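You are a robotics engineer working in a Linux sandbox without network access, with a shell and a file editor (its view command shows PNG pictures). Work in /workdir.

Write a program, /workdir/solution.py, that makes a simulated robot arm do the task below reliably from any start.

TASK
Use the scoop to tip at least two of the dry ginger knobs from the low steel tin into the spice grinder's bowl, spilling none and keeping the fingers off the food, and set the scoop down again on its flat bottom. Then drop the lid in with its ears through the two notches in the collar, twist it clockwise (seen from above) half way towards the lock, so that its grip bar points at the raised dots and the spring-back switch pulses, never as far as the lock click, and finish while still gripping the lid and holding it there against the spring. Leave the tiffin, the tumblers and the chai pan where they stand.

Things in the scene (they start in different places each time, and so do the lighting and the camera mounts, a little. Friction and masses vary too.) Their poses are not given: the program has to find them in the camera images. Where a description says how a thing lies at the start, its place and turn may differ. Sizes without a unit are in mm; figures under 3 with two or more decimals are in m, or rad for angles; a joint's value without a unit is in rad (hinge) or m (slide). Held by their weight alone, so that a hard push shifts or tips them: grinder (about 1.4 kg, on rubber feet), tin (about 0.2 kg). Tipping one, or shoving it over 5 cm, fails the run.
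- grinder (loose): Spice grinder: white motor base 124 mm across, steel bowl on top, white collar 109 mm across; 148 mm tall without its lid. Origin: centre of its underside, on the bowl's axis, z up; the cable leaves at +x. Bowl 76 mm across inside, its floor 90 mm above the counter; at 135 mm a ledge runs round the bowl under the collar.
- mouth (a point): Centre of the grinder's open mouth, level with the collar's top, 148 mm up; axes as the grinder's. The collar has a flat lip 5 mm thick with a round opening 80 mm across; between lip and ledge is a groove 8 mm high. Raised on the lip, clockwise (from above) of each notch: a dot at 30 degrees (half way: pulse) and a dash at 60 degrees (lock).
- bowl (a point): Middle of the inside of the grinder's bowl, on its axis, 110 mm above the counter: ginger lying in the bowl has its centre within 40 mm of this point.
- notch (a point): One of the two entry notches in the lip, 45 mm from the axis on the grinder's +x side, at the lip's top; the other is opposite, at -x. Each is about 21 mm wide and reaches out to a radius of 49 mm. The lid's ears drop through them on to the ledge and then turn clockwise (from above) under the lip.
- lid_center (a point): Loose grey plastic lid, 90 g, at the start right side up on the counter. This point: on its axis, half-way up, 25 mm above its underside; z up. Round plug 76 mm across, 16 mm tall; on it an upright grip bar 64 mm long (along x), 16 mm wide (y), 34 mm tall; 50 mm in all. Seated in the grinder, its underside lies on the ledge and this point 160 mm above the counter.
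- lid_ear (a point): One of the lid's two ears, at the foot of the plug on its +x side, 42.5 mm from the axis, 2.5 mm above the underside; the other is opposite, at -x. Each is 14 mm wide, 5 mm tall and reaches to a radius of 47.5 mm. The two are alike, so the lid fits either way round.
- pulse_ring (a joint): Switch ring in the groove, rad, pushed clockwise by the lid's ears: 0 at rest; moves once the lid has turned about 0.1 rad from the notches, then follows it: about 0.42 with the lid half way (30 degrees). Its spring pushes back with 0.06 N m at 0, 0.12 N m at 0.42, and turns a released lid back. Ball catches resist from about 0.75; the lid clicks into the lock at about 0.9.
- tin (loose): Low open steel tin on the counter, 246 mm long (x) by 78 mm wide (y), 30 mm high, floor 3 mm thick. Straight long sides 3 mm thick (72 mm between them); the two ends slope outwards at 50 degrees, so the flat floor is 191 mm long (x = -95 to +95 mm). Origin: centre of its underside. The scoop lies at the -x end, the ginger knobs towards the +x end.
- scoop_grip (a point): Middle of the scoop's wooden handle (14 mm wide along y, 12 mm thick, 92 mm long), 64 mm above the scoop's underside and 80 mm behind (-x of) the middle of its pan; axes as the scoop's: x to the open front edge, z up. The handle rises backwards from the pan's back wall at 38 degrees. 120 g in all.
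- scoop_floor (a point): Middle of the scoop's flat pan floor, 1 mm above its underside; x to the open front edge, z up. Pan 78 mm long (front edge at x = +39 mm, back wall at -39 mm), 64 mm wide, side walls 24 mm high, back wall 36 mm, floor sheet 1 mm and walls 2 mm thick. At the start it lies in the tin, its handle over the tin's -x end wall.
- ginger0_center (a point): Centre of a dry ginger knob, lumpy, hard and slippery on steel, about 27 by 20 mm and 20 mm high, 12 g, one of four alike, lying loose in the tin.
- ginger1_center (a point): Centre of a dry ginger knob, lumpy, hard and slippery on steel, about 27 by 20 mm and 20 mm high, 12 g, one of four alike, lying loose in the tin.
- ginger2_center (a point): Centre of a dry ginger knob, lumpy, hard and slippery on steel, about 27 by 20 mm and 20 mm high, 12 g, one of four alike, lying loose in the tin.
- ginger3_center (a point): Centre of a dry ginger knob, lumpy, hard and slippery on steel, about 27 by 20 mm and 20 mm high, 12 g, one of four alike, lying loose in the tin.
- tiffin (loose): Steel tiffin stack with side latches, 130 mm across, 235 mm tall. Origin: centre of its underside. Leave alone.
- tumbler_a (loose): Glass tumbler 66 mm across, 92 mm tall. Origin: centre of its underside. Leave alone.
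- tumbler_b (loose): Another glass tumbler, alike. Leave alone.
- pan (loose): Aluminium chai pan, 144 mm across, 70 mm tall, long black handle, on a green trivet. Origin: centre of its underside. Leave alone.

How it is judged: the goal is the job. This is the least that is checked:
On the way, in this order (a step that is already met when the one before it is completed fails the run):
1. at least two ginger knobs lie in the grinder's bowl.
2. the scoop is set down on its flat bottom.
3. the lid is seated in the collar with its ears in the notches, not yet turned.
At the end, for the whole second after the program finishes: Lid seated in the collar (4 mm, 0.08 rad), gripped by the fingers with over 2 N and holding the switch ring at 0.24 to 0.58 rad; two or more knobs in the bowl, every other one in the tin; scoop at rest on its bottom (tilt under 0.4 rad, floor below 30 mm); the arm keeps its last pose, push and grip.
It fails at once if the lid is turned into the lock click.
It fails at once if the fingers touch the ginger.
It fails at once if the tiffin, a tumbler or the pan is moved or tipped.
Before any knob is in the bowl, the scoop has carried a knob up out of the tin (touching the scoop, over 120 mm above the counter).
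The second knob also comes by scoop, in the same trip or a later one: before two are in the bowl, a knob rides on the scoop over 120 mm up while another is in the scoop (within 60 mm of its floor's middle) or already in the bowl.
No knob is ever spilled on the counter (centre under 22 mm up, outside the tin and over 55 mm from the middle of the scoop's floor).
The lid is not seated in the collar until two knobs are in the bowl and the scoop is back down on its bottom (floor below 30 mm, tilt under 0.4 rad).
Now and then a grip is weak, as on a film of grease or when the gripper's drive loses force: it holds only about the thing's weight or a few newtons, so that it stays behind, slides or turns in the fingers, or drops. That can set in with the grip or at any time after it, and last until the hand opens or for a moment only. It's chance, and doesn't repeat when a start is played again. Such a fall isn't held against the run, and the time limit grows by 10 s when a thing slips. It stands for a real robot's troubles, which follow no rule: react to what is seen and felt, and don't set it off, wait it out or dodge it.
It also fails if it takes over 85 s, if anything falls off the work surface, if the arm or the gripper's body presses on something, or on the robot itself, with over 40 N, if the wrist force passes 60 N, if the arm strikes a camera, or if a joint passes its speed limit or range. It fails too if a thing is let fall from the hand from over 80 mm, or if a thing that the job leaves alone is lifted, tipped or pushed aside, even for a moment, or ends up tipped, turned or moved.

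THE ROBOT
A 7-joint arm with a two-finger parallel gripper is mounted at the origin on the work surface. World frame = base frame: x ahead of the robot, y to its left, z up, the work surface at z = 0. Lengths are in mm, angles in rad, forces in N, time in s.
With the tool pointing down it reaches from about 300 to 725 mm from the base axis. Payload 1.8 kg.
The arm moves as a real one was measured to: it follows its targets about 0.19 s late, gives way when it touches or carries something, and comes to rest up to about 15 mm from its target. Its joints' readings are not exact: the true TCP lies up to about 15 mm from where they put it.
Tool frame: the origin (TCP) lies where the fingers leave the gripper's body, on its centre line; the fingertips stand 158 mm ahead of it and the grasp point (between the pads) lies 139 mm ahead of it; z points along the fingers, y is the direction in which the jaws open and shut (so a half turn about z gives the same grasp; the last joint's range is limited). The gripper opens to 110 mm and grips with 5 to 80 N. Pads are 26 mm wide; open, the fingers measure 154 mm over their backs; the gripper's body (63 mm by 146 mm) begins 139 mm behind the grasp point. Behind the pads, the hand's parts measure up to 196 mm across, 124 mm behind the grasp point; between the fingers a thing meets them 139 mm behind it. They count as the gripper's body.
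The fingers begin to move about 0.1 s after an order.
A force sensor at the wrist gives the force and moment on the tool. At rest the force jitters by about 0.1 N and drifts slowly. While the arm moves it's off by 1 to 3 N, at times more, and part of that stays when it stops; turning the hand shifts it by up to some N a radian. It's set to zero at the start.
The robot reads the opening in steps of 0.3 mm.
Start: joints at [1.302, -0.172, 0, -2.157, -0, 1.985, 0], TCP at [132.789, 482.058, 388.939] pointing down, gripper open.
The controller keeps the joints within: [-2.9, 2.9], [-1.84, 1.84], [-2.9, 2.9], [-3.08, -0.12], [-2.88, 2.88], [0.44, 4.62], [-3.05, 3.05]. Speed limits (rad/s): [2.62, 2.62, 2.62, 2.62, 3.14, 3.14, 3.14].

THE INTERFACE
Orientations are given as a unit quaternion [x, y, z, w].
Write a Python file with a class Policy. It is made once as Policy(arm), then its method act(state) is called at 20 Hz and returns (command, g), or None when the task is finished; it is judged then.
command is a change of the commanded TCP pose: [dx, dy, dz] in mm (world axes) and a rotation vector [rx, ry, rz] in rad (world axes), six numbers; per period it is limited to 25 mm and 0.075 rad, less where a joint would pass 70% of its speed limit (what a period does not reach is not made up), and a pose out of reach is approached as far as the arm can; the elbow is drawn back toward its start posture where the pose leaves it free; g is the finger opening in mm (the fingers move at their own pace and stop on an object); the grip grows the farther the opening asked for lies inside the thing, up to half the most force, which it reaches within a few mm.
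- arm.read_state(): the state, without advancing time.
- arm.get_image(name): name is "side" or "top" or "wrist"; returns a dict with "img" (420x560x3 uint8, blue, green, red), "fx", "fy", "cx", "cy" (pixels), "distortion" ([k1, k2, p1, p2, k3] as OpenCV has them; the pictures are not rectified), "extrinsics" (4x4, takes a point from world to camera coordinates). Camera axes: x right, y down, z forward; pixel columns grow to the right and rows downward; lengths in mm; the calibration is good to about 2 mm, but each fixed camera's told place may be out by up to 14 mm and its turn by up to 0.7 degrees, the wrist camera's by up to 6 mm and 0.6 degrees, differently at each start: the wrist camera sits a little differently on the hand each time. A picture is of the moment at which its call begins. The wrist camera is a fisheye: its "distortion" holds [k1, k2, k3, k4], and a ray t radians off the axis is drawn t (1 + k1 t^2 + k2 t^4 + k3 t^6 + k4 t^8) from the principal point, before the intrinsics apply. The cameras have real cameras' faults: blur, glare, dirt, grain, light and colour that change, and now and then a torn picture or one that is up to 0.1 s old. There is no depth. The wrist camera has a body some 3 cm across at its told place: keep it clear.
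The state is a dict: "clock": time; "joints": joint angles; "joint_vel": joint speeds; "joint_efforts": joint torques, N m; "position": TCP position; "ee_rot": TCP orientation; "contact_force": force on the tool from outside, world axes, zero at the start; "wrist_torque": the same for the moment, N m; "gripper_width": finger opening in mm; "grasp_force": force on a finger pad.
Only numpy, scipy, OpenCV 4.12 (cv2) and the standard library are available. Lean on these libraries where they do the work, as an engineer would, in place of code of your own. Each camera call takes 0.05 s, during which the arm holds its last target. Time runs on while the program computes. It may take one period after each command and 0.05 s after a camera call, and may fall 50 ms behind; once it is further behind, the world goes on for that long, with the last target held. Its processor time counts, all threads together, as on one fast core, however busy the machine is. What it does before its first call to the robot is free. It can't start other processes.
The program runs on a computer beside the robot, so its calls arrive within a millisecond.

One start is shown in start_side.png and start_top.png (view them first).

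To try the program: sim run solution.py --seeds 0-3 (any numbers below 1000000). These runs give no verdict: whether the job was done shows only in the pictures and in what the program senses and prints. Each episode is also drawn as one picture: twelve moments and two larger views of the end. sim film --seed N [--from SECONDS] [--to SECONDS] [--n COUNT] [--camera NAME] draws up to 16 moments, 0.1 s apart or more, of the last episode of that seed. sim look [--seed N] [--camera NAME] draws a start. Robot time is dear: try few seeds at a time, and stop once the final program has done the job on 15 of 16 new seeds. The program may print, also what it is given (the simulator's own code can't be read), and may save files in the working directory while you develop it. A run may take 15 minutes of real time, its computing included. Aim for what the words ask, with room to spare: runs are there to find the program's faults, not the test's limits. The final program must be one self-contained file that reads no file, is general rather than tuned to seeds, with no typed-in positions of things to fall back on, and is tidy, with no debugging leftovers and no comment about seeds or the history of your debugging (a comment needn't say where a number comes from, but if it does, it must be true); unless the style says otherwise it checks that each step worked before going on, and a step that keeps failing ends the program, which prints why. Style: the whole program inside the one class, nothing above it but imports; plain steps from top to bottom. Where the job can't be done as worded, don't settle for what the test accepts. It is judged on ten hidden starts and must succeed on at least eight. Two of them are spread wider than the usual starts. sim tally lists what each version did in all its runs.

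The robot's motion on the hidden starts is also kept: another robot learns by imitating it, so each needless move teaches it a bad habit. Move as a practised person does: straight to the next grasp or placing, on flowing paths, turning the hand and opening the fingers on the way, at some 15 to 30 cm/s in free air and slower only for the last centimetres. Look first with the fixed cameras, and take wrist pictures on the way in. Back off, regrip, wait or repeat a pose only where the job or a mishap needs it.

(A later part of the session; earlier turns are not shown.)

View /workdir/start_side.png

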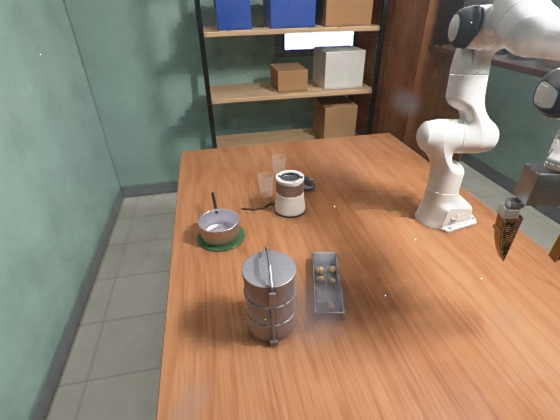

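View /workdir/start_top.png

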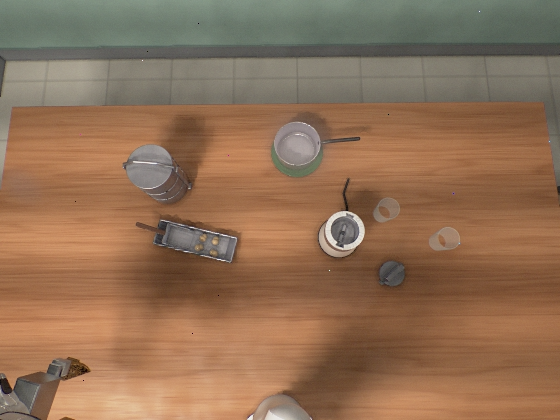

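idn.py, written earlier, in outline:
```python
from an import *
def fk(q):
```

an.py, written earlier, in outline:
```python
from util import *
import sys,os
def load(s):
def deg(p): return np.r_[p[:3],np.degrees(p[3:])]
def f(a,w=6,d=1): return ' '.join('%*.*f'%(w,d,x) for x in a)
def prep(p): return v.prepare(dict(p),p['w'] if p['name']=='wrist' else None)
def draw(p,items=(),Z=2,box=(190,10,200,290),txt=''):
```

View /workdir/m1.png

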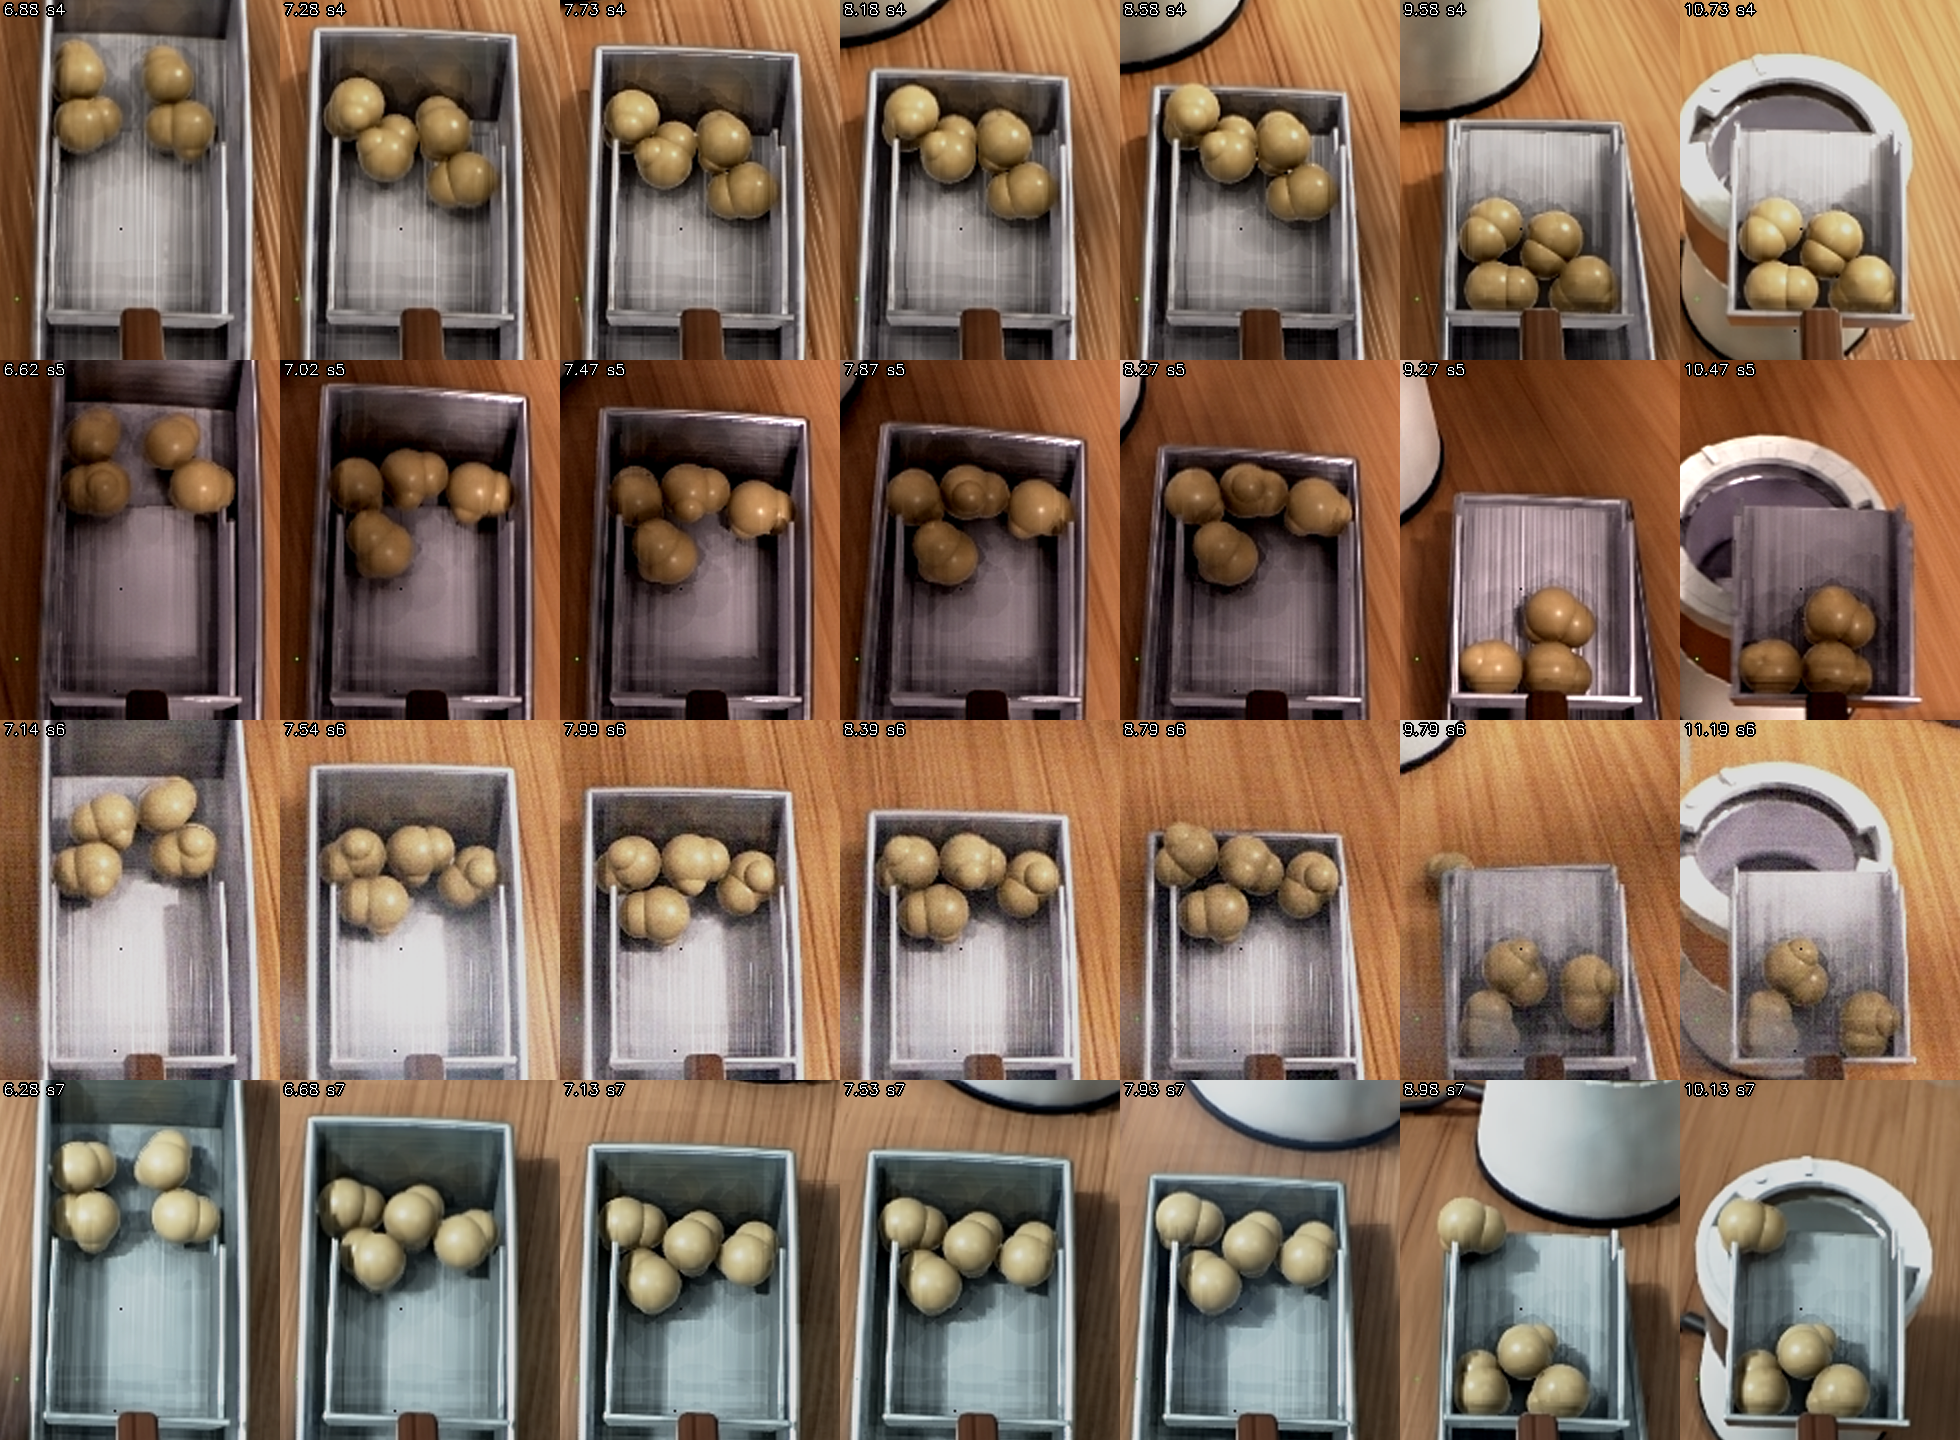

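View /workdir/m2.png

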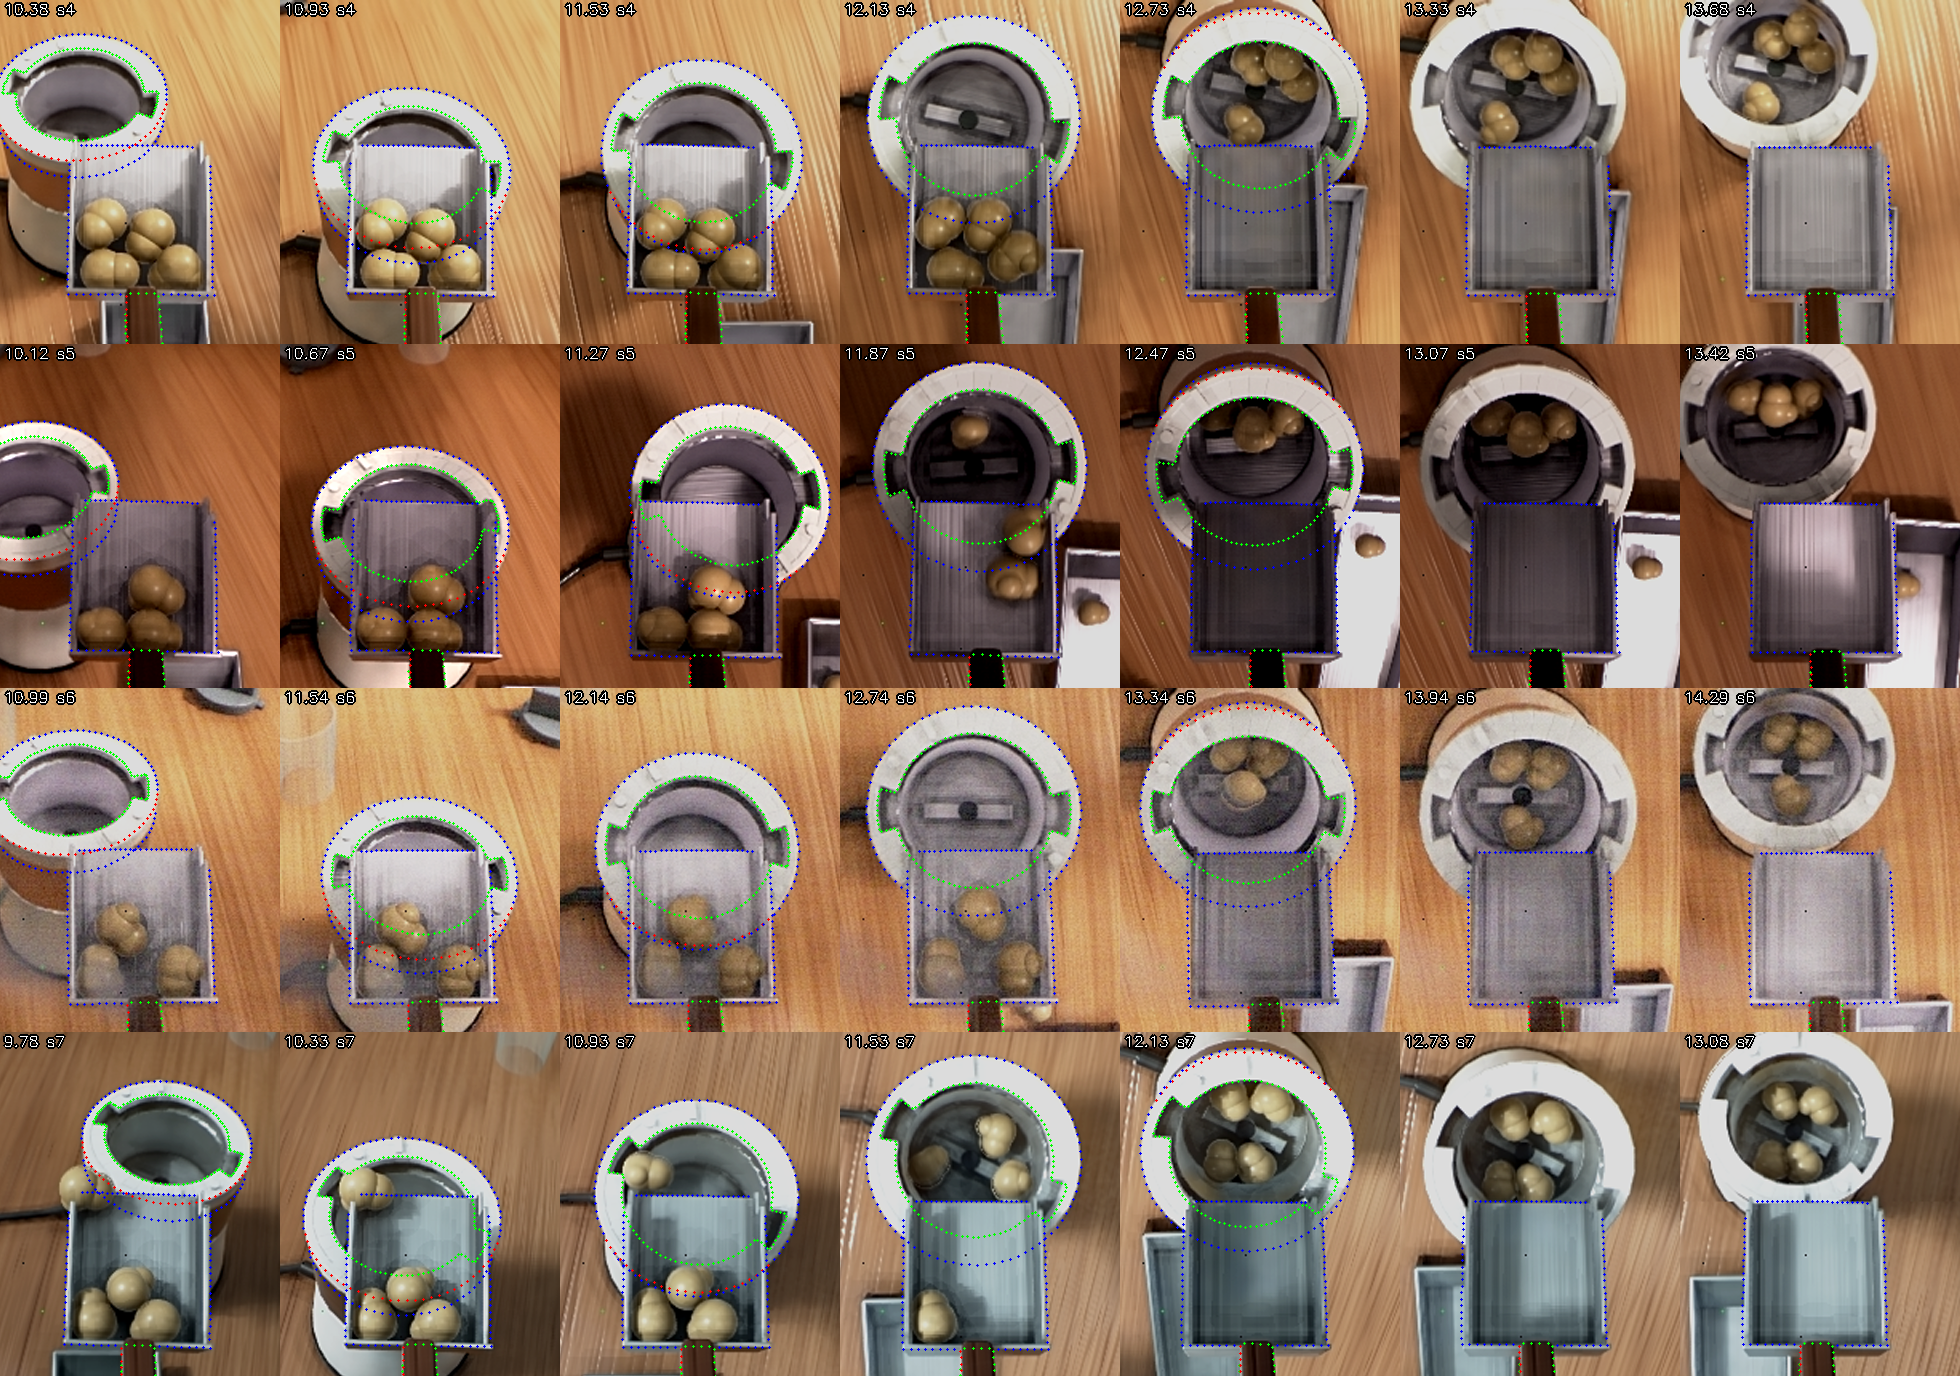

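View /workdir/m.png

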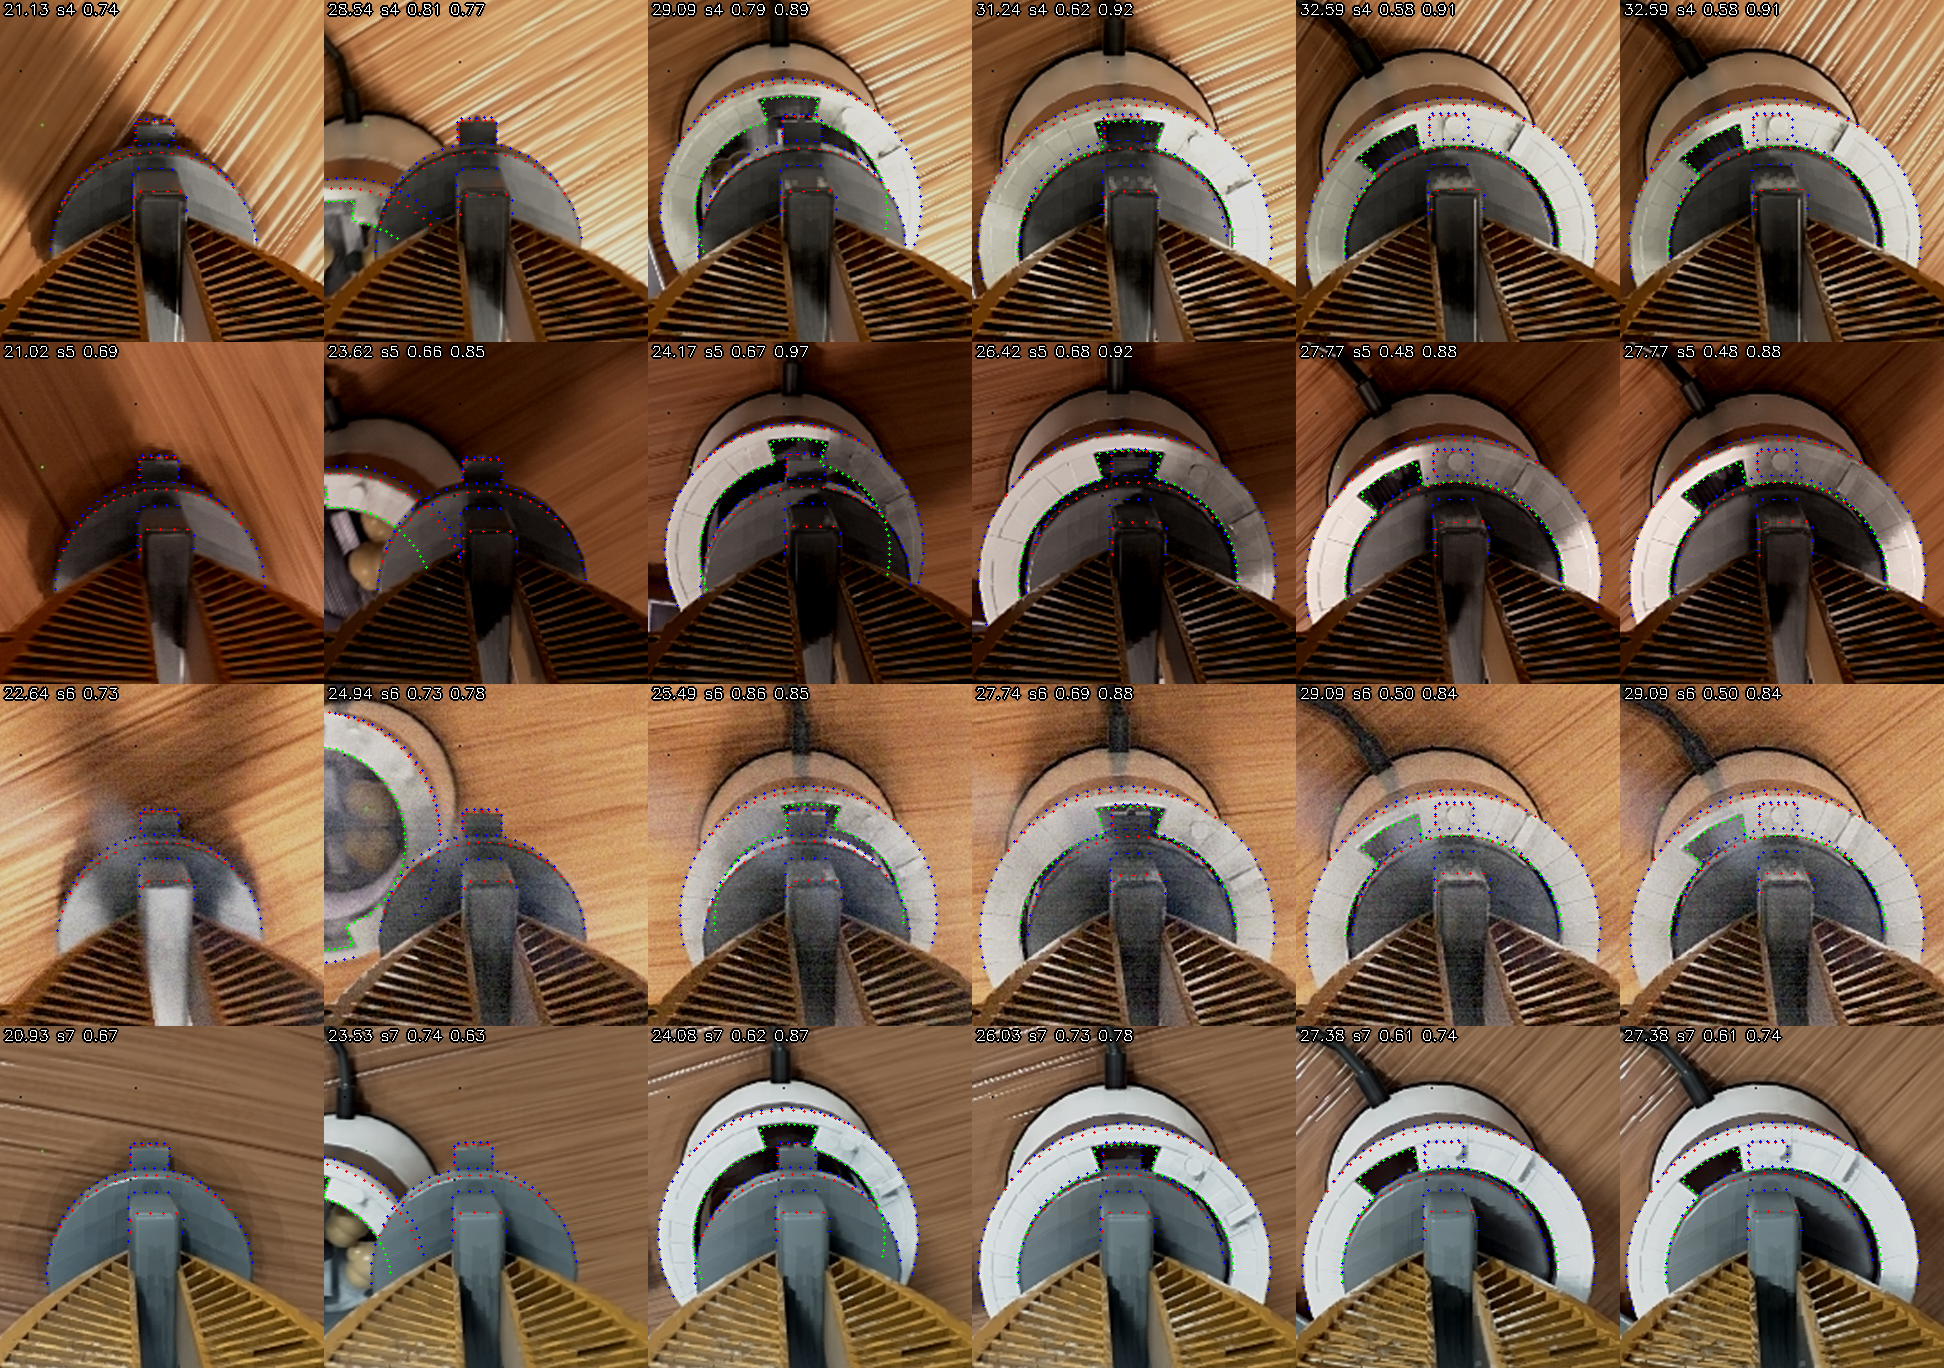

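```bash
cd /workdir; cat > idn3.py <<'E'
from idn import *
W=np.array([1,1,1,300,300,300])
rows=[]
for s in (4,5,6,7):
    L,P,F=load(s);L=L[:-1];t=np.array([l['clock'] for l in L])
    p=L[0]['position'].copy();R=Rot.from_quat(L[0]['ee_rot']);Up=[p];UR=[R]
    for l in L:
        c=l['cmd'][0];p=p+c[:3];R=Rot.from_rotvec(c[3:])*R;Up.append(p);UR.append(R)
    Up=np.array(Up);UR=Rot.concatenate(UR);S=np.zeros(7)
    Q=np.array([l['joint_vel'] for l in L]);Acc=np.gradient(ndimage.gaussian_filter1d(Q,1.5,axis=0),t,axis=0)
    for k,l in enumerate(L[1:],1):
        S=np.clip(S+(l['joints']-L[k-1]['joints'])/0.002,-1,1)
        i=np.searchsorted(t,t[k]-np.arange(.075,.35,.05))
        e=(np.c_[Up[i]-l['position'],(UR[i]*Rot.from_quat(l['ee_rot']).inv()).as_rotvec()]).mean(0)
        if l['hand'][2]<80 or t[k]>t[-1]-2.5: continue
        rows.append((s,jac(l['joints'],l['position']),S,Q[k],Acc[k],e))
sd,J,S,Q,A,e=map(np.array,zip(*rows));b=e*W
def fit(name,cols):
    X=np.concatenate(cols,2)*W[:,None];c=np.linalg.lstsq(X.reshape(-1,X.shape[2]),b.ravel(),rcond=None)[0]
    print(name,(X@c-b).std(0));return c
B=np.concatenate([(sd==s)[:,None,None]*np.eye(6) for s in set(sd)],2)
print(b.std(0))
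c=fit('diag',[J*S[:,None],B]);print(np.degrees(c[:7]))
c=fit('diag+v+a',[J*S[:,None],J*Q[:,None],J*A[:,None],B]);print(np.degrees(c[:7]),c[7:14],c[14:21])
Js=J*np.array([.001,.001,.001,1,1,1])[:,None]
for kx in (0,200,400,750,1500):
  for kr in (0,15):
    K=np.diag([40,30,50,25,35,25,10.])+Js.transpose(0,2,1)@np.diag([kx]*3+[kr]*3)@Js
    C=J@np.linalg.inv(K)
    c=fit('hyb %d %d'%(kx,kr),[C*S[:,None],B]);print('  ',c[:7])
    c=fit('   +v+a',[C*S[:,None],C*Q[:,None],C*A[:,None],B]);print('  ',c[:7],c[7:14],c[14:21])
c=fit('full',[(J[:,:,:,None]*S[:,None,None,:]).reshape(len(J),6,49),B]);print(np.degrees(c[:49]).reshape(7,7))
E
python3 idn3.py
cat > t8.py <<'E'
from an import *
def knobs(pic,pts,valid):
    r=v.sample(pic['maps'],v.project(pic,pts))[...,0]
    r=cv2.medianBlur(r,5)
    lo,hi=np.percentile(r[valid],(15,96))
    m=((r>lo+max(0.45*(hi-lo),0.07))&valid).astype(np.float32);m0=m.copy()
    disc=cv2.getStructuringElement(cv2.MORPH_ELLIPSE,(19,19)).astype(np.float32);disc/=disc.sum();out=[]
    while len(out)<4:
        _,best,_,at=cv2.minMaxLoc(cv2.filter2D(m,-1,disc,borderType=cv2.BORDER_CONSTANT))
        if best<0.62: break
        out.append(at);cv2.circle(m,at,12,0,-1)
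    im=cv2.convertScaleAbs(v.sample(pic['img'],v.project(pic,pts)),alpha=1.3);im[m0>0,1]//=2;im[~valid]//=2
    for a in out: cv2.circle(im,a,9,(0,255,0),1)
    im=cv2.resize(cv2.copyMakeBorder(im,0,90-im.shape[0],0,90-im.shape[1],0),None,fx=1.7,fy=1.7);cv2.putText(im,'%d %.2f'%(len(out),hi-lo),(0,148),0,.5,(255,255,255))
    return im
O=[]
for s in sys.argv[1:]:
    L,P,F=load(s);I=[i for i,p in enumerate(P) if p['phase'].startswith('pour')]
    for i in (I[0]-3,I[0]-1,I[1],I[5],I[-4],I[-2]):
        pic=prep(P[i]);x,y=np.mgrid[41:116.0,-30:31]
        O.append(knobs(pic,v.place(pic['hand']@P[i]['grip'],np.dstack([x,y,0*x-54])),x>0))
    for i in range(I[-1]-2,I[-1]+3):
        pic=prep(P[i]);x,y=np.mgrid[-38:39.0,-38:39];G=P[i]['poses']['grinder'];T=v.frame(G)
        pts=np.dstack([x,y,0*x+104]);eye=np.linalg.inv(pic['extrinsics']@T)[:3,3]
        at=pts+(eye-pts)*(44/(eye[2]-104));v.held='scoop';v.grip=P[i]['grip']
        pb=v.behind_held(pic);w=v.place(T,pts)
        valid=(np.hypot(x,y)<38)&(np.hypot(at[...,0],at[...,1])<38)&(v.sample(pb['hidden'],v.project(pic,w))==0)
        O.append(knobs(pic,w,valid) if valid.sum()>300 else O[-1]*0)
grid(O,11)
E
python3 t8.py 4 5 6 7
```

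View /workdir/m.png

```text
[7.467 5.666 5.382 5.392 4.613 7.094]
diag [6.544 5.338 4.209 3.38  3.325 3.22 ]
[0.09  0.513 0.149 0.568 0.844 0.742 1.391]
diag+v+a [4.656 3.411 3.61  2.379 3.043 1.889]
[ 0.054 -0.006  0.014  0.064  0.727  0.378  0.903] [0.011 0.065 0.013 0.065 0.026 0.062 0.024] [ 0.007  0.006  0.006  0.004 -0.001  0.003  0.001]
hyb 0 0 [6.544 5.338 4.209 3.38  3.325 3.22 ]
   [0.063 0.269 0.13  0.248 0.515 0.324 0.243]
   +v+a [4.656 3.411 3.61  2.379 3.043 1.889]
   [ 0.038 -0.003  0.012  0.028  0.444  0.165  0.158] [0.455 1.96  0.66  1.628 0.909 1.556 0.241] [ 0.271  0.181  0.281  0.103 -0.039  0.063  0.006]
hyb 0 15 [6.529 4.058 4.711 3.606 3.784 4.748]
   [-0.007  0.484  0.053  0.333  0.715  0.274  0.334]
   +v+a [4.853 3.244 3.719 2.926 3.746 3.825]
   [ 0.159  0.021  0.219 -0.024  0.61   0.231  0.163] [-0.591  2.396 -0.994  1.752  1.156  0.528  0.463] [ 0.422  0.281  0.418  0.177  0.002  0.124 -0.002]
hyb 200 0 [4.216 3.699 4.215 2.477 2.214 3.388]
   [0.209 1.226 0.376 1.278 0.533 0.472 0.25 ]
   +v+a [2.107 2.289 2.932 2.201 1.793 2.044]
   [0.189 0.427 0.066 0.413 0.436 0.356 0.149] [0.556 3.382 1.606 3.709 0.958 0.759 0.26 ] [ 0.857  0.404  0.894  0.061 -0.097 -0.072  0.005]
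hyb 200 15 [4.334 3.238 4.459 2.448 2.173 3.359]
   [0.049 1.393 0.278 1.165 0.854 0.613 0.565]
   +v+a [2.201 2.388 3.244 2.07  1.938 2.049]
   [0.369 0.439 0.476 0.367 0.706 0.514 0.342] [-0.877  3.998 -1.422  3.316  1.195  0.733  0.53 ] [ 1.327  0.429  1.218  0.11  -0.085  0.043 -0.03 ]
hyb 400 0 [4.105 3.687 4.002 2.536 2.546 3.449]
   [0.355 1.594 0.587 1.69  0.516 0.365 0.249]
   +v+a [2.355 2.508 3.203 2.31  2.429 2.076]
   [0.259 0.691 0.103 0.55  0.427 0.368 0.146] [ 1.139  3.425  2.404  4.514  0.849 -0.04   0.264] [ 1.201  0.542  1.142 -0.057 -0.12  -0.184 -0.   ]
hyb 400 15 [4.045 3.27  4.053 2.388 2.174 3.27 ]
   [0.189 1.883 0.545 1.618 0.841 0.569 0.579]
   +v+a [2.02  2.258 3.15  2.216 1.969 1.879]
   [0.502 0.731 0.639 0.56  0.696 0.545 0.348] [-0.449  4.543 -1.121  4.159  1.123  0.168  0.546] [ 1.966  0.582  1.847 -0.014 -0.148 -0.106 -0.035]
hyb 750 0 [4.491 4.016 4.153 2.812 3.372 3.509]
   [0.515 1.943 0.863 1.601 0.502 0.241 0.249]
   +v+a [3.385 3.134 3.723 2.587 3.31  2.081]
   [0.288 0.837 0.17  0.615 0.421 0.349 0.146] [ 2.269  3.831  3.151  4.266  0.701 -0.822  0.264] [ 1.388  0.691  1.084 -0.175 -0.117 -0.272 -0.008]
hyb 750 15 [4.073 3.501 3.989 2.747 2.949 3.262]
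   [0.414 2.426 0.949 1.808 0.816 0.421 0.581]
   +v+a [2.506 2.446 3.464 2.724 2.83  1.821]
   [0.581 0.994 0.861 0.704 0.686 0.507 0.347] [ 0.769  5.339 -0.495  4.451  0.946 -0.652  0.554] [ 2.582  0.774  2.383 -0.15  -0.2   -0.256 -0.041]
hyb 1500 0 [5.691 4.7   4.513 2.895 3.463 3.504]
   [0.635 2.133 1.048 0.993 0.491 0.283 0.249]
   +v+a [5.207 4.248 4.261 2.676 3.348 2.005]
   [0.309 0.658 0.301 0.621 0.411 0.349 0.147] [ 3.266  5.341  3.201  1.924  0.606 -0.789  0.26 ] [ 1.213  0.801  0.74  -0.284 -0.083 -0.256 -0.016]
hyb 1500 15 [5.014 4.175 4.291 3.149 3.465 3.287]
   [0.653 2.834 1.316 1.367 0.788 0.374 0.579]
   +v+a [4.251 3.476 4.014 3.179 3.388 1.857]
   [0.572 0.923 1.136 0.812 0.671 0.456 0.345] [ 2.696  7.124 -0.146  2.547  0.714 -0.916  0.552] [ 2.708  0.916  2.359 -0.277 -0.19  -0.315 -0.048]
full [3.621 3.202 4.119 2.207 2.362 2.859]
[[-0.226 -0.044 -0.155  0.407  0.077  0.263  0.171]
 [-0.279  1.375 -0.061  0.531  0.004 -0.297  0.104]
 [ 0.335 -0.005  0.275 -0.306 -0.169 -0.195 -0.121]
 [-0.207  1.158 -0.156  1.017  0.097 -0.502  0.238]
 [-0.218 -0.012 -0.117 -0.06   1.    -0.106 -0.05 ]
 [-0.003 -0.126  0.042 -0.531 -0.052  0.913 -0.106]
 [-0.043  0.089 -0.041  0.033 -0.367 -0.031  1.351]]
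```

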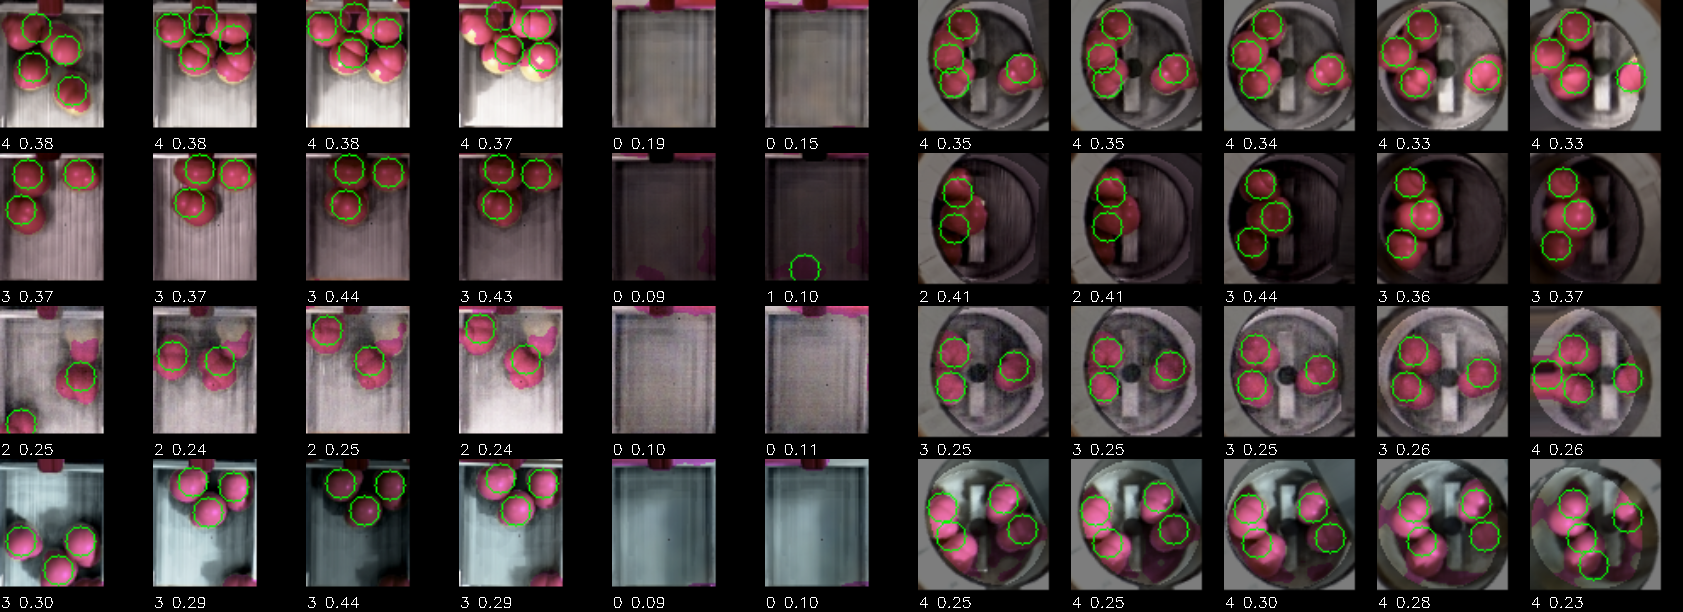

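```bash
cd /workdir; cat >> idn3.py <<'E'
print('=====')
for kx,kr in ((300,10),(300,15),(400,15)):
    K=np.diag([40,30,50,25,35,25,10.])+Js.transpose(0,2,1)@np.diag([kx]*3+[kr]*3)@Js
    C=J@np.linalg.inv(K)
    c=fit('S+v',[C*S[:,None],C*Q[:,None],B]);print('  ',c[:7],c[7:14]);print(c[14:].reshape(-1,6)*W)
E
python3 idn3.py | sed -n '/=====/,$p'; python3 an.py log 4 20.5 29 3; python3 an.py fits 4 20.5 27
```

```text
=====
S+v [2.105 2.966 3.404 2.045 1.89  1.895]
   [0.136 0.52  0.358 0.515 0.658 0.506 0.289] [0.022 4.298 0.8   3.892 1.02  0.398 0.453]
[[-0.688  0.183  3.238  1.026 -1.453  0.311]
 [-0.586  0.317  3.815  0.65  -1.92   0.497]
 [-0.853 -0.035  3.779  0.423 -1.7    0.546]
 [-0.596  0.246  3.137  0.961 -1.64   0.572]]
S+v [2.134 3.012 3.464 2.063 1.882 2.01 ]
   [0.179 0.522 0.453 0.504 0.727 0.549 0.351] [-0.542  4.508  0.03   3.755  1.057  0.466  0.53 ]
[[-0.642  0.144  3.29   1.035 -1.417  0.28 ]
 [-0.481  0.317  3.896  0.672 -1.861  0.504]
 [-0.794 -0.041  3.812  0.517 -1.638  0.559]
 [-0.577  0.251  3.201  0.985 -1.609  0.582]]
S+v [2.124 2.993 3.43  2.16  2.07  1.962]
   [0.201 0.643 0.521 0.594 0.724 0.566 0.352] [-0.155  4.799  0.152  4.058  1.016  0.12   0.536]
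[[-0.643  0.209  3.262  0.968 -1.348  0.295]
 [-0.501  0.334  3.831  0.614 -1.821  0.534]
 [-0.791 -0.022  3.78   0.356 -1.602  0.538]
 [-0.558  0.301  3.155  0.886 -1.545  0.546]]
20.58 ?                   549.2 -379.2   53.3  -54.9    0.2   -0.1 |e  1.2 -0.1  2.5 -0.4 -0.2  0.1 |t  2.4 -0.1  0.2 -0.5 |F  0.9  0.8 -0.3  0.03 -0.09 -0.03 |44.1 0.0
20.73 ?                   550.2 -377.7   41.6  -54.9    0.1    0.1 |e  0.4 -1.0  2.5 -0.5 -0.1 -0.1 |t  2.7 -0.3  1.2 -0.5 |F  0.7  1.7 -0.3  0.03 -0.09 -0.03 |44.1 0.0
20.88 ?                   550.8 -377.9   39.8  -55.0    0.1    0.4 |e -0.2 -0.5 -0.3 -0.4 -0.1 -0.4 |t  2.7 -0.6  1.7 -0.6 |F -0.1  2.2  2.3  0.15  0.27 -0.04 |44.1 0.8
21.03 ?                   550.5 -378.6   39.4  -55.3    0.2    0.7 |e  0.1  0.3 -0.7 -0.2 -0.2 -0.7 |t  2.6 -0.7  1.4 -0.7 |F -1.8  1.0  4.4 -0.36  0.73 -0.00 |34.8 2.0
21.23 ?                   550.6 -379.7   39.3  -55.4    0.0    0.5 |e -0.0  1.5 -0.5  0.0 -0.0 -0.5 |t  2.7  0.0  1.2 -0.7 |F -0.9  1.2  4.8 -0.31  0.69  0.00 |14.1 40.9
21.43 ?                   550.9 -379.5   39.7  -55.4   -0.1    0.3 |e -0.3  1.2  4.4 -0.0  0.1 -0.2 |t  2.6  0.7  2.1 -0.7 |F  0.4  1.4 -0.9 -0.03  0.01 -0.02 |14.1 40.7
21.58 ?                   553.1 -379.5   48.0  -55.2   -0.5   -0.1 |e -2.5  0.9 12.7 -0.2  0.5  0.2 |t  2.0  1.0  4.4 -0.6 |F -0.3  2.0 -2.0  0.06 -0.08 -0.02 |15.2 16.7
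21.78 ?                   556.2 -379.7   83.1  -55.4   -0.6    0.0 |e -5.4  0.7 12.5  0.1  0.7  0.2 |t -0.4  1.3  7.4 -0.2 |F  0.9  2.1 -1.9  0.05 -0.15 -0.03 |14.7 8.3
21.93 ?                   554.9 -379.9  122.4  -55.5   -0.3    0.3 |e -4.2  0.6  6.0  0.2  0.4  0.0 |t -2.1  1.5  9.6 -0.1 |F  0.7  1.9  1.4  0.04 -0.10 -0.02 |1.1 0.0
22.08 ?                   555.7 -381.7  156.7  -55.7   -1.0    1.2 |e -3.8  2.2 -16.5  0.4  1.0 -0.8 |t -3.5  2.1  8.0  0.2 |F  1.1  1.3  5.8 -0.18 -0.22 -0.04 |26.4 0.0
22.23 ?                   553.3 -376.3  140.9  -55.9   -0.1    1.2 |e  0.9 -3.3 -20.4  0.5 -0.1 -0.9 |t -3.9  1.8  5.8  0.3 |F  1.4  2.6 -0.4  0.02 -0.01 -0.03 |43.2 0.0
22.38 ?                   551.1 -371.4  113.9  -55.8    1.0    0.3 |e  4.3 -8.2 -4.4  0.3 -1.4 -0.1 |t -2.5 -0.5  3.7 -0.1 |F  3.2  1.9 -2.2  0.07 -0.12 -0.03 |44.1 0.0
22.53 ?                   551.0 -375.8  110.1  -55.4    0.3   -0.6 |e  4.4 -3.8  8.6 -0.1 -1.2  0.8 |t -0.9 -2.4  5.4 -0.6 |F  1.7  2.5 -1.8  0.04 -0.13 -0.02 |44.1 0.0
22.68 ?                   553.8 -382.0  127.5  -55.3   -1.3   -0.8 |e  1.6  2.4 11.3 -0.2 -0.6  0.9 |t  0.2 -2.3  7.7 -0.9 |F  1.4  0.5 -1.7  0.09 -0.07 -0.02 |44.1 0.0
22.83 ?                   560.7 -386.7  161.4  -55.4   -3.9   -0.1 |e -5.3  7.1  5.7 -0.1  0.6  0.2 |t -0.9 -0.2  9.9 -0.8 |F  0.3  0.6 -0.4  0.09 -0.08 -0.02 |44.1 0.0
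22.98 ?                   561.6 -384.9  200.5  -55.4   -5.7    0.3 |e -6.2  5.3 -1.2 -0.1  0.8 -0.3 |t -3.2  1.9 10.3 -0.5 |F  0.8  0.9 -0.0  0.21  0.00 -0.01 |44.1 0.0
23.13 ?                   558.0 -381.1  236.3  -55.4   -7.1    0.4 |e -2.6  1.5 -6.5 -0.1  0.6 -0.4 |t -4.6  2.9  8.5 -0.3 |F  1.1  2.1  0.5  0.27  0.09 -0.02 |44.1 0.0
23.28 ?                   554.3 -378.6  262.0  -55.5   -8.1    0.4 |e  1.1 -1.0 -7.9 -0.0  0.5 -0.4 |t -4.7  2.8  6.2 -0.1 |F  1.2  2.6  1.1  0.30  0.11 -0.02 |44.1 0.0
23.43 ?                   552.5 -377.4  274.2  -55.5   -8.7    0.3 |e  2.9 -2.2 -6.2  0.0  0.3 -0.3 |t -3.8  2.1  4.0  0.1 |F  0.7  2.2  0.8  0.33  0.13 -0.02 |44.1 0.0
23.58 ?                   552.3 -377.1  275.2  -55.5   -8.7    0.1 |e  3.0 -2.5 -2.9  0.0  0.1 -0.1 |t -2.6  1.2  2.5  0.1 |F  1.1  1.8 -0.2  0.33  0.11 -0.02 |44.1 0.0
23.89 ?                   551.8 -377.4  272.4  -55.5   -8.5   -0.0 |e  3.9 -2.5 -2.4  0.2  0.2  0.0 |t -0.4 -0.3  1.3  0.2 |F  0.9  1.8  0.8  0.30  0.09 -0.01 |44.1 0.0
24.09 ?                   551.0 -378.1  256.6  -55.2   -6.8   -0.5 |e  7.2 -3.7 -3.9  0.8  0.4  0.5 |t  2.4 -2.1 -0.8  0.4 |F  1.7  2.3  1.2  0.28  0.06 -0.02 |44.1 0.0
24.29 ?                   555.1 -381.2  223.4  -53.6   -3.4   -0.6 |e  7.2 -3.8 -0.5  0.6  0.1  0.6 |t  5.4 -4.0 -1.9  0.5 |F  0.9  1.3  0.1  0.22 -0.02 -0.02 |44.1 0.0
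24.49 ?                   563.1 -388.5  189.8  -52.2   -0.8   -0.4 |e  2.3  1.1  5.1  0.3 -0.0  0.4 |t  7.4 -4.3 -0.0  0.5 |F  1.8  1.8 -1.3  0.02 -0.15 -0.02 |44.1 0.0
24.69 ?                   567.7 -390.5  167.3  -51.8    0.5   -0.3 |e -1.6  2.6  4.8  0.1 -0.5  0.3 |t  6.9 -2.9  2.7  0.4 |F  1.7  2.5 -1.1 -0.01 -0.15 -0.03 |44.1 0.0
24.89 ?                   570.5 -389.6  152.3  -51.7    0.6   -0.2 |e -4.8  2.2 -4.2 -0.1 -0.6  0.2 |t  5.3 -1.9  2.4 -0.0 |F  1.2  1.3  0.5 -0.01 -0.18 -0.03 |44.1 0.0
25.09 ?                   571.2 -388.6  126.0  -51.6    0.1    0.0 |e -5.9  2.0 -6.9 -0.1 -0.1 -0.0 |t  2.4 -0.9 -0.5 -0.2 |F  1.4  0.7  0.3  0.00 -0.16 -0.02 |44.1 0.0
25.29 ?                   566.7 -386.2   89.8  -51.6    0.3   -0.0 |e -1.7  0.2 -0.2 -0.1 -0.3  0.0 |t  0.9 -0.6 -1.4 -0.3 |F  1.6  2.6 -0.5  0.02 -0.11 -0.02 |44.1 0.0
25.49 ?                   563.6 -385.1   60.7  -51.7    0.3   -0.0 |e  1.3 -0.2  3.5 -0.3 -0.3  0.0 |t  1.3 -0.8  0.2 -0.5 |F  0.2  1.5 -0.9  0.02 -0.11 -0.03 |44.1 0.0
25.64 ?                   563.4 -384.9   47.8  -51.9    0.2    0.0 |e  1.6  0.2  2.4 -0.5 -0.2 -0.0 |t  1.9 -0.8  1.5 -0.6 |F  1.0  1.7 -0.9  0.02 -0.09 -0.03 |44.1 0.0
25.79 ?                   564.6 -383.9   40.9  -52.0    0.1    0.1 |e  0.5 -0.0  1.8 -0.4 -0.1 -0.1 |t  2.3 -0.7  2.3 -0.6 |F  0.8  1.7 -0.3  0.03 -0.09 -0.02 |44.1 0.0
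25.94 ?                   565.6 -383.0   39.6  -51.9    0.0    0.2 |e -0.5 -0.5  0.3 -0.4 -0.0 -0.2 |t  2.2 -0.9  2.5 -0.6 |F  1.1  1.7  1.2  0.03 -0.00 -0.03 |44.1 0.2
26.09 ?                   565.7 -383.2   39.6  -52.1   -0.0    0.2 |e -0.6 -0.1  0.2 -0.2  0.0 -0.2 |t  2.0 -1.0  2.6 -0.6 |F  0.7  1.5  0.6 -0.12  0.13 -0.02 |18.0 1.0
26.34 ?                   565.7 -383.4   39.6  -52.2   -0.0    0.3 |e -0.6  0.0  1.5 -0.0  0.0 -0.3 |t  1.6 -1.0  3.1 -0.6 |F  0.9  1.9  2.4 -0.06  0.10 -0.01 |13.9 40.1
26.49 ?                   566.5 -383.7   41.5  -52.3   -0.1    0.3 |e -1.3  0.3  7.9  0.0  0.2 -0.3 |t  1.3 -0.9  4.8 -0.5 |F -0.0  2.1 -2.5  0.03 -0.06 -0.02 |13.9 40.1
26.69 ?                   569.2 -384.0   67.2  -52.2    0.1    0.4 |e -3.7  0.4 12.0  0.0  0.3 -0.5 |t -0.2 -0.7  7.8 -0.4 |F  2.6  1.5 -1.2  0.04 -0.06 -0.02 |13.9 40.1
26.84 ?                   569.9 -383.6   99.0  -52.2    0.4    0.4 |e -4.1 -0.1  8.7  0.0  0.4 -0.6 |t -1.9 -0.6 10.0 -0.2 |F  1.3  1.8 -2.5  0.03 -0.08 -0.02 |13.9 40.1
27.04 ?                   567.5 -383.5  154.8  -51.9    1.0    0.0 |e -1.3 -0.0 -1.3 -0.1  0.3 -0.3 |t -3.0 -0.7 10.9 -0.1 |F  0.9  1.9  0.1 -0.00 -0.09 -0.03 |13.9 40.1
27.19 ?                   565.4 -382.0  186.8  -51.7    1.1   -0.2 |e  0.3  2.3 -5.8 -0.0  0.5 -0.1 |t -3.1 -0.2  8.9  0.1 |F  0.5  2.4 -0.4 -0.14 -0.09 -0.02 |13.9 40.1
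27.39 ?                   564.0 -365.5  211.2  -50.5    1.9   -0.2 |e -1.3  4.5 -3.2  0.1 -0.0 -0.1 |t -3.3  1.6  6.7  0.1 |F  0.7  1.9 -0.6 -0.02 -0.09 -0.02 |13.9 40.1
27.54 ?                   566.7 -348.0  217.5  -49.3    2.0   -0.3 |e -7.7  9.0 -2.7  0.3 -0.1 -0.1 |t -5.2  3.8  5.5  0.1 |F  1.4  0.3  0.2 -0.31 -0.25 -0.02 |13.9 40.1
27.74 ?                   561.4 -299.9  215.1  -46.1    2.9   -0.6 |e -10.0  4.6  0.6  0.2 -1.0  0.2 |t -8.2  6.4  5.3 -0.2 |F  0.8  2.1 -0.0  0.03 -0.25 -0.03 |13.9 40.1
27.89 ?                   555.5 -263.1  215.1  -43.7    2.9   -0.6 |e -10.4  3.2  0.4  0.3 -1.0  0.2 |t -10.4  7.4  5.6 -0.6 |F  1.3  0.5  0.3 -0.24 -0.28 -0.02 |13.9 40.1
28.09 ?                   542.3 -200.9  216.6  -39.2    2.6   -0.5 |e -7.4 -2.6 -1.2 -0.1 -0.7  0.1 |t -13.4  7.1  5.3 -1.0 |F  1.4  4.4 -0.9  0.18 -0.21 -0.03 |13.9 40.1
28.24 ?                   530.2 -160.9  218.2  -36.5    2.3   -0.7 |e -2.4 -3.8 -2.8 -0.1 -0.4  0.3 |t -14.9  5.2  4.4 -1.2 |F  0.3  1.9 -0.2 -0.06 -0.21 -0.02 |13.9 40.1
28.44 ?                   514.0 -108.9  216.6  -32.5    1.9   -1.2 |e  4.3 -2.3 -1.3 -0.3  0.0  0.8 |t -13.7  3.8  3.5 -1.2 |F  1.2  4.5 -1.1  0.24 -0.14 -0.03 |13.9 40.1
28.64 ?                   504.5  -67.6  215.7  -29.8    1.8   -0.8 |e  6.4 -2.5 -0.4  0.0  0.1  0.4 |t -10.8  2.5  3.1 -1.2 |F  0.2  2.1  0.5  0.20 -0.14 -0.03 |13.9 40.1
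28.84 ?                   499.9  -38.0  214.9  -27.6    1.8   -0.3 |e  5.5 -1.7 -0.8  0.1  0.2 -0.0 |t -7.9  1.5  2.8 -1.1 |F  0.5  2.7 -1.0  0.14 -0.14 -0.02 |13.9 40.1
62 21.13 seat_lid               lid        550.5  -377.6    -3.6   -55.5     0.0    -0.0  0.74  |  -0.2   0.6   0.7  -0.0  -0.0
63 21.23 seat_lid               lid        550.4  -377.3    -3.1   -55.5    -0.1    -0.1  0.80  |  -0.2   0.3   0.6  -0.1  -0.1
64 21.58 seat_lid               lid        553.1  -377.8     4.6   -55.5    -0.5    -0.8  0.79  |   0.3   0.1  -0.4  -0.3   0.0
65 23.58 ?                      lid        566.8  -388.3    -4.9   -51.8    -2.0     0.6  0.84  |   0.8  -0.3  -1.8  -1.8  -2.0
65 23.58 ?                      lid        561.9  -398.1   136.2   -49.9     0.6     0.8  0.35  |  -0.1   1.9  -1.7   0.1   0.6
66 23.74 ?                      lid        566.8  -388.3    -4.9   -51.5    -2.0     0.6  0.81  |  -0.0   0.1   0.0   0.3  -0.0
67 23.94 ?                      lid        566.6  -388.2    -5.1   -51.6    -2.0     0.6  0.83  |  -0.2   0.1  -0.2  -0.0  -0.0
68 24.19 ?                      lid        566.0  -387.6    -4.8   -51.7    -2.0     0.6  0.76  |  -0.6   0.6   0.3  -0.2  -0.0
69 24.39 ?                      lid        565.4  -386.7    -4.0   -52.5    -2.0     0.6  0.75  |  -0.6   0.9   0.8  -0.8  -0.0
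70 24.59 ?                      lid        565.2  -385.9    -3.5   -51.0    -2.0     0.6  0.75  |  -0.3   0.8   0.5   1.5   0.0
71 24.79 ?                      lid        565.1  -385.6    -3.0   -51.7    -2.0     0.6  0.73  |  -0.1   0.3   0.5  -0.8   0.0
72 24.99 ?                      lid        565.1  -384.8    -3.6   -52.8    -2.0     0.6  0.71  |   0.0   0.7  -0.6  -1.0   0.0
73 25.19 ?                      lid        565.2  -384.1    -3.6   -52.7    -2.0     0.6  0.68  |   0.1   0.7  -0.1   0.1  -0.0
74 25.39 ?                      lid        565.3  -383.2    -3.2   -52.3    -2.0     0.6  0.68  |   0.1   0.9   0.5   0.5  -0.0
75 26.14 seat_lid               lid        566.2  -382.2    -2.9   -51.8    -2.0     0.6  0.80  |   0.9   1.0   0.3   0.5   0.0
76 26.24 seat_lid               lid        566.2  -382.1    -2.8   -51.9    -1.9     0.6  0.81  |   0.0   0.1   0.1  -0.1   0.0
77 26.59 seat_lid               lid        568.8  -382.9     7.6   -52.1    -2.1     0.7  0.71  |   0.3  -0.1  -0.2  -0.2  -0.0
78 26.94 seat_lid               lid        568.5  -381.2    83.3   -51.4    -1.1     0.6  0.66  |  -0.2   0.4  -0.4   0.3   0.1
```

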